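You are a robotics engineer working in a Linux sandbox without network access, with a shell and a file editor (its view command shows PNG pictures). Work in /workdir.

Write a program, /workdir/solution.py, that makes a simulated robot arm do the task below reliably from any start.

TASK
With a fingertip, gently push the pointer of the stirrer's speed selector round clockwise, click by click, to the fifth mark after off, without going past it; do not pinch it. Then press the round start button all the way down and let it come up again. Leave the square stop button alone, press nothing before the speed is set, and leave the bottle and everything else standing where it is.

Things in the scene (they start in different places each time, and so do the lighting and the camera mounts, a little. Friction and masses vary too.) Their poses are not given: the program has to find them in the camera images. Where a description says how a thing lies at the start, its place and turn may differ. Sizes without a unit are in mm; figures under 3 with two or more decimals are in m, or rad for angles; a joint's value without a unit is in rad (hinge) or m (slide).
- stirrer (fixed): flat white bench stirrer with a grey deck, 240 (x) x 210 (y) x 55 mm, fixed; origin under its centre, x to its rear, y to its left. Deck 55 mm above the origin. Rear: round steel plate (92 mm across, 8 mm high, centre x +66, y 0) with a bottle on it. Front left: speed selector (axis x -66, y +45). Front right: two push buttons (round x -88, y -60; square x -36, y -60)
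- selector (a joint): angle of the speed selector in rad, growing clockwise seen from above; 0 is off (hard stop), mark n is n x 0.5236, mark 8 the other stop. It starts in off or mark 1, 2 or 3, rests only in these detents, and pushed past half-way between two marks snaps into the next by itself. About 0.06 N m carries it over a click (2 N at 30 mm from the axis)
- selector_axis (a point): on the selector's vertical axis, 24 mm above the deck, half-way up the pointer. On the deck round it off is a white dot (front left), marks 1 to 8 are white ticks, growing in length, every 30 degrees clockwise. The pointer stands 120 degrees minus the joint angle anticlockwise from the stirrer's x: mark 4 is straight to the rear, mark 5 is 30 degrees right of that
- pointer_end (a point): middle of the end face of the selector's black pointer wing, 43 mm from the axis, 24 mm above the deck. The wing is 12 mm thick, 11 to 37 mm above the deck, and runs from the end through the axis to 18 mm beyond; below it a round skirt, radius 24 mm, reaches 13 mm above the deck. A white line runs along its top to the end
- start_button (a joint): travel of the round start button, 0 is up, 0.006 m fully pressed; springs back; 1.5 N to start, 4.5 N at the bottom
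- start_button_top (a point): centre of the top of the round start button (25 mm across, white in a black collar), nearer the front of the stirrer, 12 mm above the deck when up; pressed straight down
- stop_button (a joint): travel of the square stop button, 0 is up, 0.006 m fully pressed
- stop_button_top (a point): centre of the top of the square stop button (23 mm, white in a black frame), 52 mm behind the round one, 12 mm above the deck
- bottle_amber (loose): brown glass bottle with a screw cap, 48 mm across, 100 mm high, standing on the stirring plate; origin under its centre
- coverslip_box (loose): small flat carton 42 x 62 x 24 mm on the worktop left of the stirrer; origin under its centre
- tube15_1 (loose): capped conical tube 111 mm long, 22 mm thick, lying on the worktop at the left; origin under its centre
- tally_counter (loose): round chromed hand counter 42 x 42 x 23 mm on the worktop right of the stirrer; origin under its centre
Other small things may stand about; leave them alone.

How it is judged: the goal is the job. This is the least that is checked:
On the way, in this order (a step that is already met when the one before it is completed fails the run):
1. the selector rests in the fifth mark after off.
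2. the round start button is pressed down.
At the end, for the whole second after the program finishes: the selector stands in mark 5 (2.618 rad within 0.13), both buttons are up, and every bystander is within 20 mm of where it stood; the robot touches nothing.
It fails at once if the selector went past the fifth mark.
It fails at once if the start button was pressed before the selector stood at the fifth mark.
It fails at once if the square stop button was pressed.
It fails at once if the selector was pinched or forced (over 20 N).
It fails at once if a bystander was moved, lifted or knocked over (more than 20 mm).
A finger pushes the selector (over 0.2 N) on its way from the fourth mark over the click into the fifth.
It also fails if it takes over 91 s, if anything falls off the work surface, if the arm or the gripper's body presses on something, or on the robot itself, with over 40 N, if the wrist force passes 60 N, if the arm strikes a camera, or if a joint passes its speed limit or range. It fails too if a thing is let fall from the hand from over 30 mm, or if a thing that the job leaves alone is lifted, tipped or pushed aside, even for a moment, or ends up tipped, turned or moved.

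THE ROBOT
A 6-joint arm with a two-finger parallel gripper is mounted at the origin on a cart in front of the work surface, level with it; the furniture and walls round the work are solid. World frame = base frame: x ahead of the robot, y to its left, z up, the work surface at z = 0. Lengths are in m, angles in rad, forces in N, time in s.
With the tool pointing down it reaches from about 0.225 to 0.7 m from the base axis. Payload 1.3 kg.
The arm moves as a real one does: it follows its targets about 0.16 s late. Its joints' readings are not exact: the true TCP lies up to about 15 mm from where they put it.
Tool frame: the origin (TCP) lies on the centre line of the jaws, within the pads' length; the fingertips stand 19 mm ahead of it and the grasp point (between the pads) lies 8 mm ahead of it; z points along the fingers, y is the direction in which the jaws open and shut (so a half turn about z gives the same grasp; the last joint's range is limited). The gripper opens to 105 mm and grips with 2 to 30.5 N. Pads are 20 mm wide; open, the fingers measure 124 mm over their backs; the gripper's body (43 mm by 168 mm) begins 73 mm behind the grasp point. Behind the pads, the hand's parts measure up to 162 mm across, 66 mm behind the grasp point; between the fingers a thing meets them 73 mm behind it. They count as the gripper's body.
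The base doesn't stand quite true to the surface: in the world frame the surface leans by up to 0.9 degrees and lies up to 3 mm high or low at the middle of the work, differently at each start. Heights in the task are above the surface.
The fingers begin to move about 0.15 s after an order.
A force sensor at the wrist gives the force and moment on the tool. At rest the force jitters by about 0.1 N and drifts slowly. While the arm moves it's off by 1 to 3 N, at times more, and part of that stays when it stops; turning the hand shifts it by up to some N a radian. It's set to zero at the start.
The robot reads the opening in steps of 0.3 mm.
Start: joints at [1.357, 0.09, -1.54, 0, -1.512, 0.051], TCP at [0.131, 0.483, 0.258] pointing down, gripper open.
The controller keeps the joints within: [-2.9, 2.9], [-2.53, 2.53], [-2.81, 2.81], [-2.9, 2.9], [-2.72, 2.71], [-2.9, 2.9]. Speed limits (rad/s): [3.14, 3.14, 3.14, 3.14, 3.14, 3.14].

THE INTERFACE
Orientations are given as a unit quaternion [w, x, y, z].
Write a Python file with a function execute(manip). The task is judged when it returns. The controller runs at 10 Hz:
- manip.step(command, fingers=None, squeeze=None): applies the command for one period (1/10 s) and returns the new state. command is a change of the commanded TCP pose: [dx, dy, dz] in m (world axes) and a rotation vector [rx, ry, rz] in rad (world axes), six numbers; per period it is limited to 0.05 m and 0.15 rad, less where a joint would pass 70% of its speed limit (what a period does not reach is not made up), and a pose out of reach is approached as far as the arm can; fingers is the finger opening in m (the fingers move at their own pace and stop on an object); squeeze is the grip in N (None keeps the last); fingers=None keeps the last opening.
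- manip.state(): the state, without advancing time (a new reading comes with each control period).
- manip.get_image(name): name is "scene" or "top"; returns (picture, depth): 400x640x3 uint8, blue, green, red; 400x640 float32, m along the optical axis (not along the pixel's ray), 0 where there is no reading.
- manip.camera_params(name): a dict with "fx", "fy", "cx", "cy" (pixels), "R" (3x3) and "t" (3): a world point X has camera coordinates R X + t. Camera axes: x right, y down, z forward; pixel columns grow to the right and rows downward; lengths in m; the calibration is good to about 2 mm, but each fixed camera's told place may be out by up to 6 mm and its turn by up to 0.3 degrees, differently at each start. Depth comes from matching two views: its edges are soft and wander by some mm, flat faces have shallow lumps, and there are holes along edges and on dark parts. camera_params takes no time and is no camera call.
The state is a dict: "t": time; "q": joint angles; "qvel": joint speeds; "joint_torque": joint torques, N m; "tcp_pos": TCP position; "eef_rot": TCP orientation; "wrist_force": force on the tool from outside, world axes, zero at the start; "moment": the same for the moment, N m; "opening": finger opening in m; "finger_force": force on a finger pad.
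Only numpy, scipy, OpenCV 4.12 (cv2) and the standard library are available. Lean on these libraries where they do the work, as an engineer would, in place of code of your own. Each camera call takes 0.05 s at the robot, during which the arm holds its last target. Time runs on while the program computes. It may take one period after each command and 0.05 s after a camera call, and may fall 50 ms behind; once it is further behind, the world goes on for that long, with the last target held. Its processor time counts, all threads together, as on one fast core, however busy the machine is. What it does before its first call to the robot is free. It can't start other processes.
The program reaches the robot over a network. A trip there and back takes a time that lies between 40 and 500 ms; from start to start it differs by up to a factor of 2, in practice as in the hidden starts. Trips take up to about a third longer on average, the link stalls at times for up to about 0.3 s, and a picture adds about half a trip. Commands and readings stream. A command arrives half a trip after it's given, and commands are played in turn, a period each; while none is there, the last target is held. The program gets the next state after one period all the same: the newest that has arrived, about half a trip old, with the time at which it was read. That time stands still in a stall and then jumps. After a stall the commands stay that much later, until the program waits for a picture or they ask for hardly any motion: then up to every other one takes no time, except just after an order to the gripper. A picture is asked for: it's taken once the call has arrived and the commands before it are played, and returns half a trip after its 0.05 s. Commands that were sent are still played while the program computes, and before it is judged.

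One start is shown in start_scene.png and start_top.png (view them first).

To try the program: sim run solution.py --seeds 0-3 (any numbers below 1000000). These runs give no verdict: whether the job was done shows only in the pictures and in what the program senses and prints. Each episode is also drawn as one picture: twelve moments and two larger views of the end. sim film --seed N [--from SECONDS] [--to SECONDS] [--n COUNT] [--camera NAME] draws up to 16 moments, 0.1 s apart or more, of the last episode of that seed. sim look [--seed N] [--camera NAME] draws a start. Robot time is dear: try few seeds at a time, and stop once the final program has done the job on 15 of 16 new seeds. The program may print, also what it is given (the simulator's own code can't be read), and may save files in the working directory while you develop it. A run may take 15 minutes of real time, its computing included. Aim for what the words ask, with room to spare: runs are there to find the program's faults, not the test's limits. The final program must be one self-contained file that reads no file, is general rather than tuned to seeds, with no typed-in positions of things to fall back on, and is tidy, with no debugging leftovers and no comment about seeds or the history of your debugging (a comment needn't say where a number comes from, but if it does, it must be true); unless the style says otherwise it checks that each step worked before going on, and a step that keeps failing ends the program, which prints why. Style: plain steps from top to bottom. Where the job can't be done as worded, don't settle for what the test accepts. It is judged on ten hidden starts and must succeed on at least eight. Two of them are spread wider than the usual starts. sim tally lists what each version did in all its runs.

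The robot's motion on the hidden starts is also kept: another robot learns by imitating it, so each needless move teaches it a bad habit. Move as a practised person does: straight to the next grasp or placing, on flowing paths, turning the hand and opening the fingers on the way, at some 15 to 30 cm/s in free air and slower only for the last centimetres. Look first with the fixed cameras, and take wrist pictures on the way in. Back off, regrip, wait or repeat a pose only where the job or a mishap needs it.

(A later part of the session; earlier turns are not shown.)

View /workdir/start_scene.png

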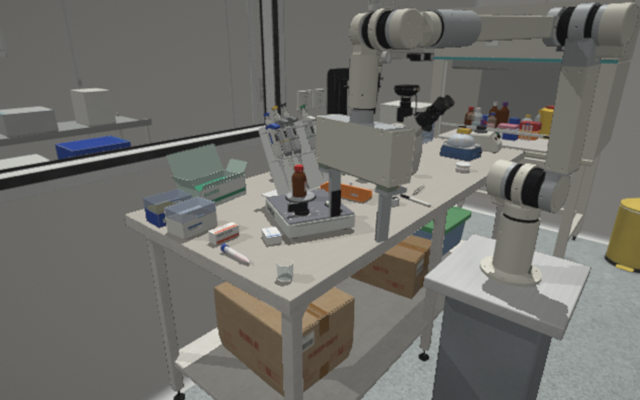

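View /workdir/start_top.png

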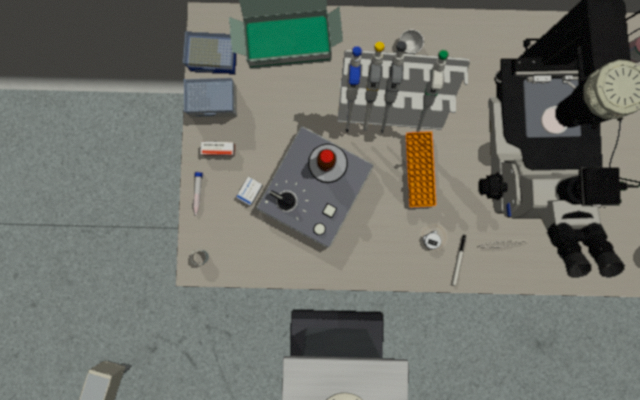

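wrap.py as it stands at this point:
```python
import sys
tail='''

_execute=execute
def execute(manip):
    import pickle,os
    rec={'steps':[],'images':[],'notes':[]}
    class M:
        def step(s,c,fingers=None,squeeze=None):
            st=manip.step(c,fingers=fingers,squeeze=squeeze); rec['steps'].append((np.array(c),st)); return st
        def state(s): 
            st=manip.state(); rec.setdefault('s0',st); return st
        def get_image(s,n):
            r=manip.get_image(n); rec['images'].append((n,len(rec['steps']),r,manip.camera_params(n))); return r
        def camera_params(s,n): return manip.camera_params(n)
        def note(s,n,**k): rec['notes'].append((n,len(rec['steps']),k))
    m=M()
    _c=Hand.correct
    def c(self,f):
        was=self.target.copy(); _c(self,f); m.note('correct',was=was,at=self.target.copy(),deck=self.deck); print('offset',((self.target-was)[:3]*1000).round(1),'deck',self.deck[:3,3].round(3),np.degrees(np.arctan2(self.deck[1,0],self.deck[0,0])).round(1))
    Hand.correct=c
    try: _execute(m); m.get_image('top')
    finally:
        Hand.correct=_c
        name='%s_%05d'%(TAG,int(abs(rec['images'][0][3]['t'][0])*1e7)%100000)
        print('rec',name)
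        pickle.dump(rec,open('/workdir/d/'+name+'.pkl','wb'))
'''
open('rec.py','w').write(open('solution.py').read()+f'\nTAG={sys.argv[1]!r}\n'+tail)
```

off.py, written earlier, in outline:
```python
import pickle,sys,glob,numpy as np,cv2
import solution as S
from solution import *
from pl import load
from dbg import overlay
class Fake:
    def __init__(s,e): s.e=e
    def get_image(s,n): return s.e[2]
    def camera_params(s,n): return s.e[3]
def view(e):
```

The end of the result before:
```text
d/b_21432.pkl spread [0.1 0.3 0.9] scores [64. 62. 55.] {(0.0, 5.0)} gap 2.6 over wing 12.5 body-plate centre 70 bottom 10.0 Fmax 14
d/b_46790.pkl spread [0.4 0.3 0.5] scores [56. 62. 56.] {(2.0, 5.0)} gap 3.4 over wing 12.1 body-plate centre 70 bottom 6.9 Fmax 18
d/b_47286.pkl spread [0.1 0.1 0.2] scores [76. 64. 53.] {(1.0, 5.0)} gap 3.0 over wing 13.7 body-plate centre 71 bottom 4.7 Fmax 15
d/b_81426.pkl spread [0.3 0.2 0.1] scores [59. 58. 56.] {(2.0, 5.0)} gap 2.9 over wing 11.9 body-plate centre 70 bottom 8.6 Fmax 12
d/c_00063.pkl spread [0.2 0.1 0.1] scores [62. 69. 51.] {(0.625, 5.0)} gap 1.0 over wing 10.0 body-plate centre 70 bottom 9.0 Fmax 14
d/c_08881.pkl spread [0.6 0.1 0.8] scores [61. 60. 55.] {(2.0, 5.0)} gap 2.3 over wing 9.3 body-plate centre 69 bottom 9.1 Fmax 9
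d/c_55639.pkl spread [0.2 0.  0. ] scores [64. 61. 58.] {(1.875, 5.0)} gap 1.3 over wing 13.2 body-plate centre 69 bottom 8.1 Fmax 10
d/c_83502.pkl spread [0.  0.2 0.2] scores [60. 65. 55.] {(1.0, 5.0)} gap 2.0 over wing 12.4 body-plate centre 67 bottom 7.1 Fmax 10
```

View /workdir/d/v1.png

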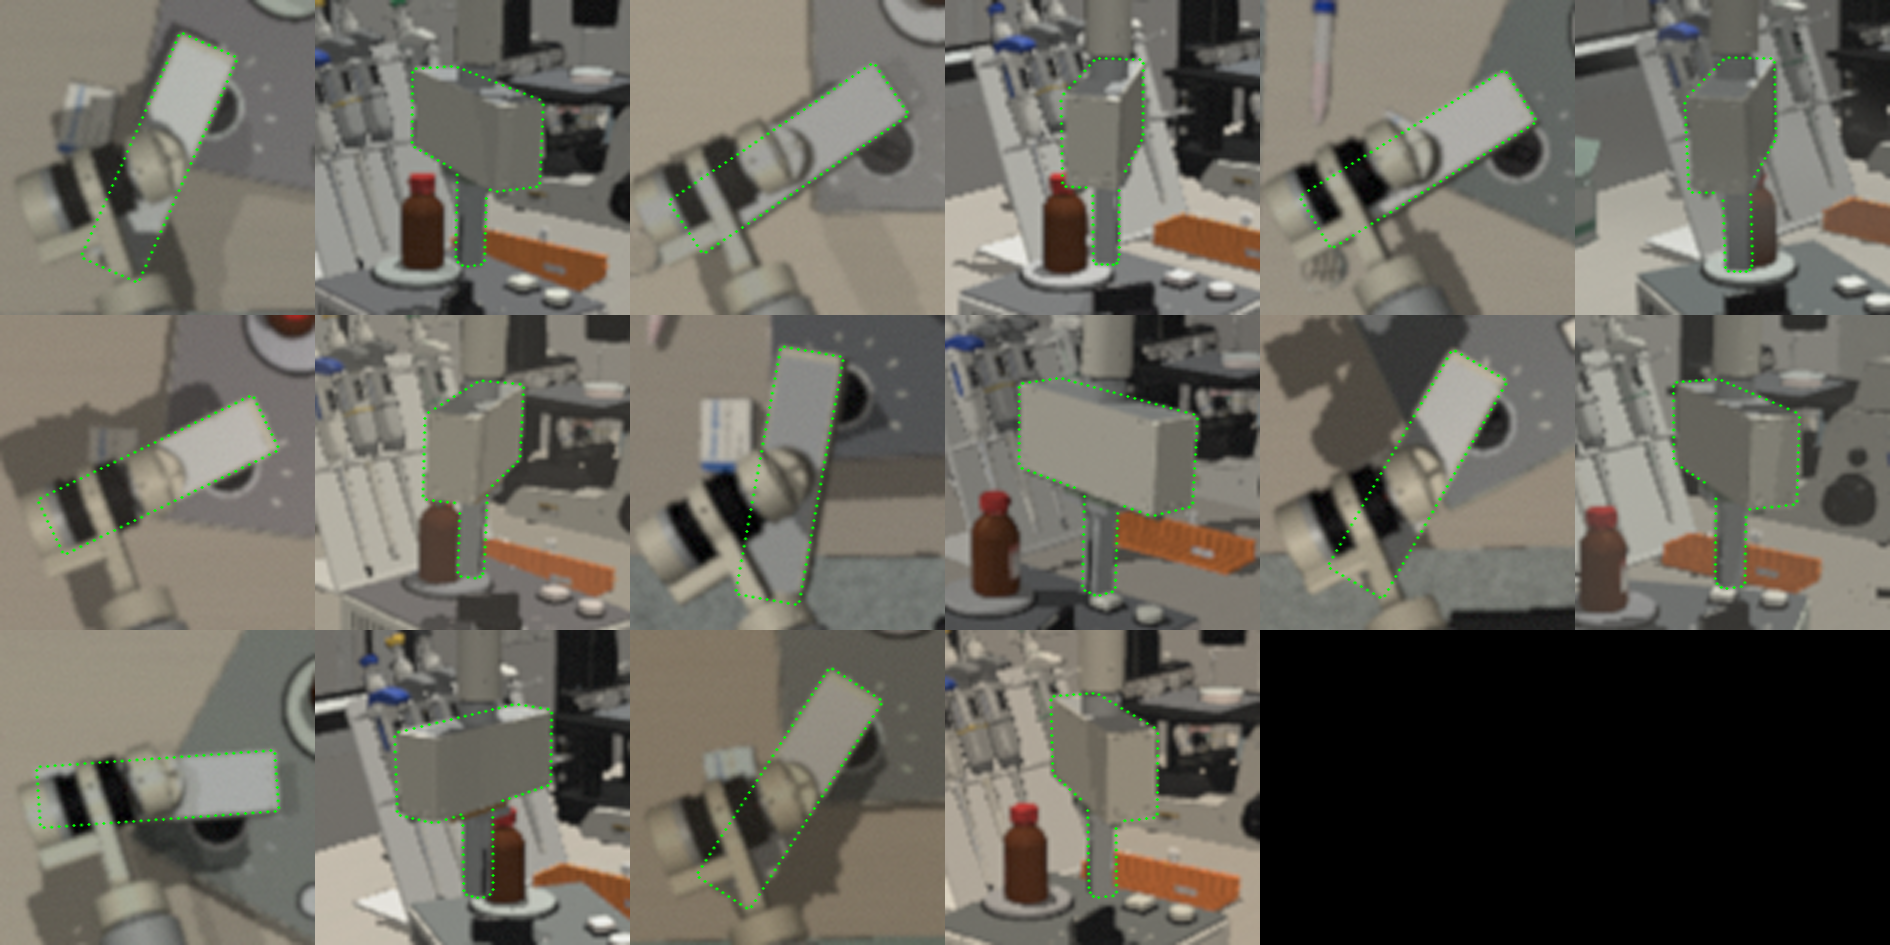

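```bash
cd /workdir; sed -n 1,85p solution.py; sed -n '/^def find_deck/,/^def pushing/p' solution.py; awk 'length>120' solution.py; python3 wrap.py d; sim run rec.py --seeds 1,6,7,9; python3 pl.py d
```

View /workdir/d/v0.png

```text
"""Set the stirrer's speed selector to mark 5 with a fingertip, then press the start button.

Neither the arm's readings nor the cameras' places are exact, so the outlines of the stirrer and
of the hand are fitted in both cameras and the fingertip is steered relative to the stirrer.

Frames: the deck frame is the stirrer's frame raised to its deck; the hand frame has its origin
between the closed fingertips, z up and y along the jaws' travel. Selector angles are in marks.
"""
import copy

import cv2
import numpy as np
from scipy.ndimage import map_coordinates
from scipy.optimize import least_squares
from scipy.spatial.transform import Rotation

PERIOD = 0.1
FREE_SPEED, CROSS_SPEED, NEAR_SPEED, PUSH_SPEED = 0.25, 0.18, 0.10, 0.03
TURN_SPEED = 1.0

DECK_HEIGHT = 0.055
AXIS = np.array([-0.066, 0.045, 0.0])
BUTTON = np.array([-0.088, -0.060, 0.012])
BUTTON_TRAVEL = 0.006
BUTTON_FORCES = (1.5, 4.5)          # at the top and at the bottom of its travel
POINTER_TOP = 0.037
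GOAL_MARK = 5

TIP_AHEAD = 0.019                   # fingertips ahead of the TCP
PUSH_EDGE = (0.010, -0.0095, 0)     # the edge of one finger that pushes, in the hand frame
PUSH_RADIUS = 0.038                 # where it meets the pointer
PUSH_HEIGHT = 0.025                 # above the skirt, below the pointer's top
CLEAR_HEIGHT = 0.054                # above the pointer
LOOK_HEIGHT = 0.065                 # above the pointer even before the arm's error is known
PAST_SELECTOR = (-0.071, -0.025)    # on the way to the start button, clear of the selector

DARK, EITHER, BRIGHT = -1, 0, 1     # a part's shade against its surroundings


class StepFailed(Exception):
    pass


# ---- Shapes ----

def pose(position, yaw=0.0):
    matrix = np.eye(4)
    matrix[:3, :3] = Rotation.from_euler("z", yaw).as_matrix()
    matrix[:3, 3] = position
    return matrix


def apply(matrix, points):
    return np.asarray(points) @ matrix[:3, :3].T + matrix[:3, 3]


def lattice(xs, ys, zs):
    return np.stack(np.meshgrid(xs, ys, zs), axis=-1).reshape(-1, 3)


def cylinder(x, y, radius, zs):
    turn = np.linspace(0, 2 * np.pi, 20, endpoint=False)
    return np.array([(x + radius * np.cos(a), y + radius * np.sin(a), z) for a in turn for z in zs])


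def pointer_angle(mark):
    return np.radians(120 - 30 * mark)


def wing(mark):
    return apply(pose(AXIS, pointer_angle(mark)), lattice((-0.018, 0.043), (-0.006, 0.006), (0.011, POINTER_TOP)))


def white_line(mark):
    return apply(pose(AXIS, pointer_angle(mark)), lattice((0.012, 0.042), (-0.0025, 0.0025), (POINTER_TOP,)))


# A model is a list of parts; a part is a list of convex solids and a shade.
SKIRT = cylinder(*AXIS[:2], 0.024, (0.002, 0.013))
PANEL = [
    ([lattice((-0.118, 0.118), (-0.103, 0.103), (0,))], DARK),                      # grey deck
    ([cylinder(0.066, 0, 0.046, (0.003, 0.008))], BRIGHT),                          # plate
    ([cylinder(*BUTTON[:2], 0.0125, (0.006, 0.012))], BRIGHT),                      # start button
    ([lattice((-0.0475, -0.0245), (-0.0715, -0.0485), (0.006, 0.012))], BRIGHT),    # stop button
]
def find_deck(top):
    """The deck frame: roughly from the largest patch at the deck's height, exactly from its outlines."""
    cloud = top.cloud()
    height = cloud[..., 2]
    bench = np.median(height[abs(height) < 0.03])
    level = (np.hypot(cloud[..., 0], cloud[..., 1]) < 0.9) & (abs(height - bench - DECK_HEIGHT) < 0.02)
    if not level.any():
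        raise StepFailed("nothing as high as the stirrer is in view")
    size = int(0.25 * top.focal[0] / np.median(top.depth[level]))
    patch = cv2.getStructuringElement(cv2.MORPH_ELLIPSE, (size, size))
    cover = cv2.filter2D(level.astype(np.float32), -1, patch, borderType=cv2.BORDER_CONSTANT)
    x, y, _ = cloud[level][cover[level].argmax()]
    sightings = [(top, PANEL + [([SKIRT], DARK)])]
    found, score = max((search(sightings, pose((x, y, DECK_HEIGHT), yaw), (0.02, 0.02, 0))
                        for yaw in np.radians(np.arange(-75, 76, 3))), key=lambda result: result[1])
    if score < 0.35:
        raise StepFailed("the stirrer was not found in the top view")
    return refine(sightings, found, found, np.array([0.01, 0.01, 0.002, 0.005, 0.005, 0.05]))


def align(scene, deck):
    """Correct the scene camera's place so that it sees the stirrer where the top camera does."""
    sightings = [(scene, PANEL + [([SKIRT], DARK)])]
    found, score = search(sightings, deck, (0.02, 0.02, 0.016))
    if score < 0.35:
        raise StepFailed("the stirrer was not found in the scene view")
    scene.camera = scene.camera @ refine(sightings, found, deck, np.full(6, 0.003)) @ np.linalg.inv(deck)


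def mark_from_above(top, deck):
    """The pointer's angle before it is pushed, from its outline and the white line on it."""
    def score(mark):
        return top.scores([([wing(mark), SKIRT], DARK), ([white_line(mark)], BRIGHT)], deck, 0).item()
    return max(np.arange(0, 4, 0.125), key=score)


def mark_from_side(scene, deck):
    """The pointer's angle after the push, from its outline. It can balance half-way between marks."""
    def score(mark):
        return scene.scores([([wing(mark), SKIRT], DARK)], deck, 0).item()
    return max(GOAL_MARK + np.array([-1, -0.5, 0, 1]), key=score)


def find_fingertip(scene, top, guess):
    """Where the fingertip truly is. Depth silhouettes keep the search off shadows and clutter."""
    edges = [(scene, [([BODY, FINGERS], EITHER), ([BODY_TOP], EITHER)]), (top, [([BODY_TOP], BRIGHT)])]
    silhouettes = [(scene.silhouette(guess[:3, 3]), [([BODY, FINGERS], BRIGHT)]),
                   (top.silhouette(apply(guess, BODY_TOP[0])), [([BODY], BRIGHT)])]
    found, score = search(edges + silhouettes, guess, (0.03, 0.03, 0.034))
    if score < 0.33:
        raise StepFailed("the hand was not found above the stirrer")
    return refine(edges, found, guess, np.array([0.02, 0.02, 0.02, 0.004, 0.004, 0.004]))[:3, 3]


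# ---- Moving ----

class Hand:
    """The closed hand, pointing down, steered by (x, y, z, yaw) of its fingertip in the deck frame."""

    def __init__(self, manip, deck):
        self.manip, self.deck = manip, deck
        self.state = manip.state()
        self.reading_error = np.zeros(3)
        x_axis = self.tool().apply([1, 0, 0])
        self.target = np.r_[self.position(), np.arctan2(x_axis[1], x_axis[0]) - np.arctan2(deck[1, 0], deck[0, 0])]

    def tool(self):
        return Rotation.from_quat(self.state["eef_rot"], scalar_first=True)

    def position(self):
        tip = self.state["tcp_pos"] + self.tool().apply([0, 0, TIP_AHEAD])
        return apply(np.linalg.inv(self.deck), tip) + self.reading_error

    def force(self):
        return np.array(self.state["wrist_force"])

    def fresh_force(self):
        self.state = self.manip.state()
        return self.force()

    def world_pose(self):
        return self.deck @ pose(self.target[:3], self.target[3])

    def correct(self, fingertip):
        """Take note of where, in the world, the resting fingertip was seen."""
        self.target[:3] = apply(np.linalg.inv(self.deck), fingertip)
        self.reading_error += self.target[:3] - self.position()

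    def step(self, change):
        self.state = self.manip.step(np.r_[self.deck[:3, :3] @ change[:3], 0, 0, change[3]], fingers=0.0)
        self.target += change

    def follow(self, legs, force_limit=np.inf):
        """Flow through (target, speed) legs with rounded corners; False if stopped by the force limit."""
        points = np.array([self.target] + [target for target, _ in legs])
        moves = np.diff(points, axis=0)
        durations = np.maximum(np.linalg.norm(moves[:, :3], axis=1) / [speed for _, speed in legs],
                               abs(moves[:, 3]) / TURN_SPEED)
        times = np.r_[0, np.cumsum(durations)]
        ticks = np.linspace(0, times[-1], int(times[-1] / PERIOD) + 2)
        window = np.array([1, 2, 3, 2, 1]) / 9
        changes = [np.convolve(np.diff(np.interp(ticks, times, axis)), window) for axis in points.T]
        unloaded = self.fresh_force()
        for change in np.transpose(changes):
            self.step(change)
            if np.linalg.norm(self.force() - unloaded) > force_limit:
                return False
        return True

    def settle(self):
        """Wait until the delayed readings show the arm at rest on its target."""
        for _ in range(30):
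            self.step(np.zeros(4))
            if np.linalg.norm(self.position() - self.target[:3]) < 0.005 and max(abs(self.state["qvel"])) < 0.025:
                return
        raise StepFailed("the arm did not reach its target")

    def rise(self):
        self.follow([(np.r_[self.target[:2], CLEAR_HEIGHT, self.target[3]], NEAR_SPEED)])


def pushing(mark, height=PUSH_HEIGHT):
seed 1: ran (15.5 s, 0.63 s of it while the program computed)
  peaks (forces smoothed over 0.04 s; joint_speed as a share of its limit): {'wrist_N': 12.27, 'joint_speed': 0.17}
  printed:
    offset [-0.3 10.9  7.8] deck [0.623 0.172 0.053] 13.7
    Done: speed set to mark 5 and start button pressed.
    rec d_84776
seed 6: ran (15.29 s, 0.64 s of it while the program computed)
  peaks (forces smoothed over 0.04 s; joint_speed as a share of its limit): {'wrist_N': 11.44, 'joint_speed': 0.17}
  printed:
    offset [ 2.6  3.2 11. ] deck [0.65  0.138 0.055] 19.3
    Done: speed set to mark 5 and start button pressed.
    rec d_07244
seed 7: ran (15.46 s, 0.69 s of it while the program computed)
  peaks (forces smoothed over 0.04 s; joint_speed as a share of its limit): {'wrist_N': 12.45, 'joint_speed': 0.17}
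  printed:
    offset [2.3 3.9 6.9] deck [0.563 0.237 0.055] 4.2
    Done: speed set to mark 5 and start button pressed.
    rec d_70314
seed 9: ran (14.37 s, 0.59 s of it while the program computed)
  peaks (forces smoothed over 0.04 s; joint_speed as a share of its limit): {'wrist_N': 10.88, 'joint_speed': 0.18}
  printed:
    offset [ 9.5  2.6 12.5] deck [0.547 0.083 0.055] 26.2
    Done: speed set to mark 5 and start button pressed.
    rec d_47300
seed 1 drawn, picture: /workdir/pics/film_30_1.png
seed 6 drawn, picture: /workdir/pics/film_30_6.png
seed 7 drawn, picture: /workdir/pics/film_30_7.png
seed 9 drawn, picture: /workdir/pics/film_30_9.png
4 run
```

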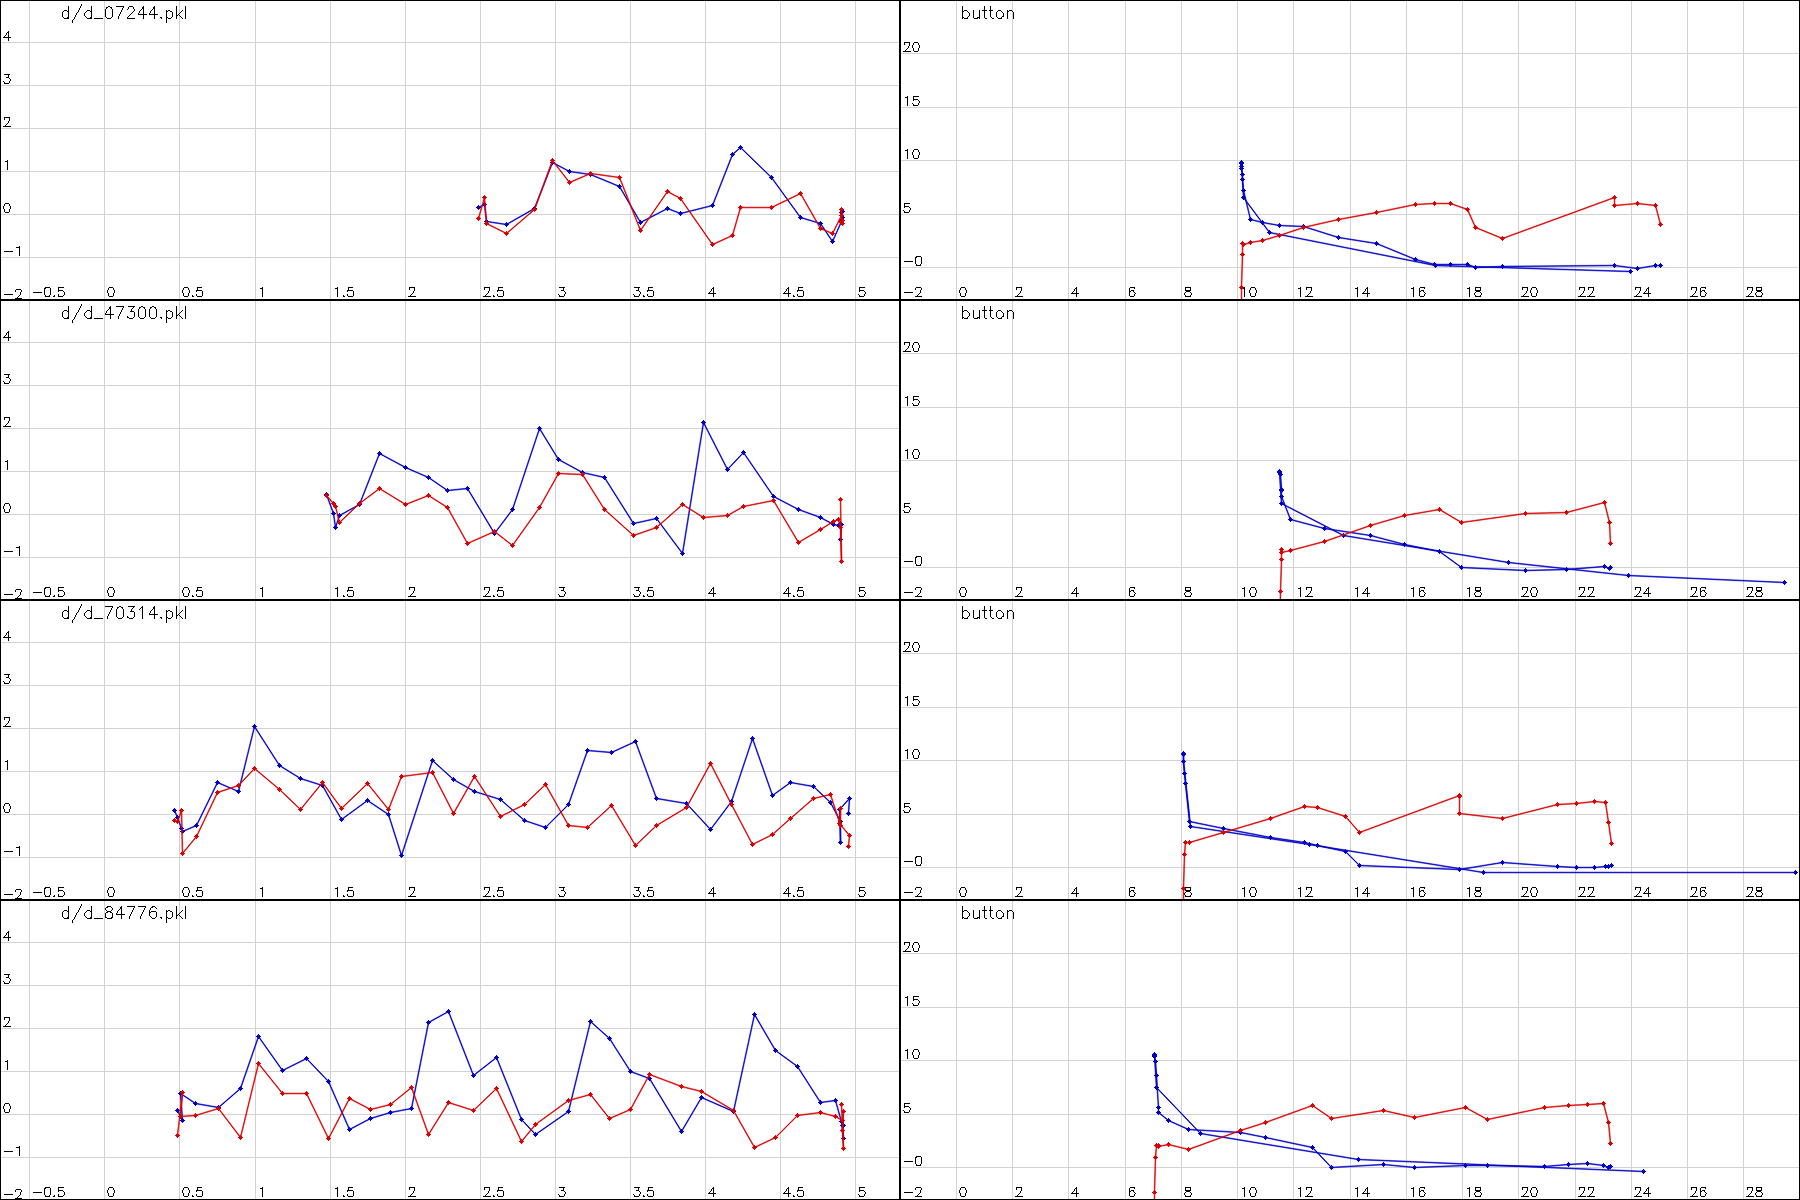

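```bash
cd /workdir; cat > t10.py <<'E'
from off import *
rows=[]
for f in ('d/d_47300.pkl','d/d_84776.pkl','d/d_70314.pkl'):
    d=load(f); im=d['r']['images']; t0=view(im[0]); deck=find_deck(t0)
    t,s=view(im[1]),view(im[2]); c0=s.camera.copy(); align(s,deck); h,o=cmdpose(d,im[1][1]); M=np.linalg.inv(c0)@s.camera
    print((apply(M,deck[:3,3])-deck[:3,3])*1000,np.degrees(Rotation.from_matrix(M[:3,:3]).as_rotvec()))
    h[:3,3]=find_fingertip(s,t,h); P=PANEL+[([SKIRT],0)]
    rows.append(np.hstack([overlay(t0,P,deck,61,4),overlay(s,P,deck,61,4),overlay(t,[([BODY_TOP],0)],h,61,4),overlay(s,[([BODY,FINGERS],0),([BODY_TOP],0)],h,61,4)]))
cv2.imwrite('d/v1.png',np.vstack(rows))
E
python3 t10.py
```

View /workdir/d/v1.png

```text
[-6.1 -1.8 -4.8] [-0.1 -0.   0. ]
[ 1.1  1.5 -1. ] [-0.1  0.1  0. ]
[-3.6 -1.3 -3.3] [ 0.1 -0.1 -0. ]
```

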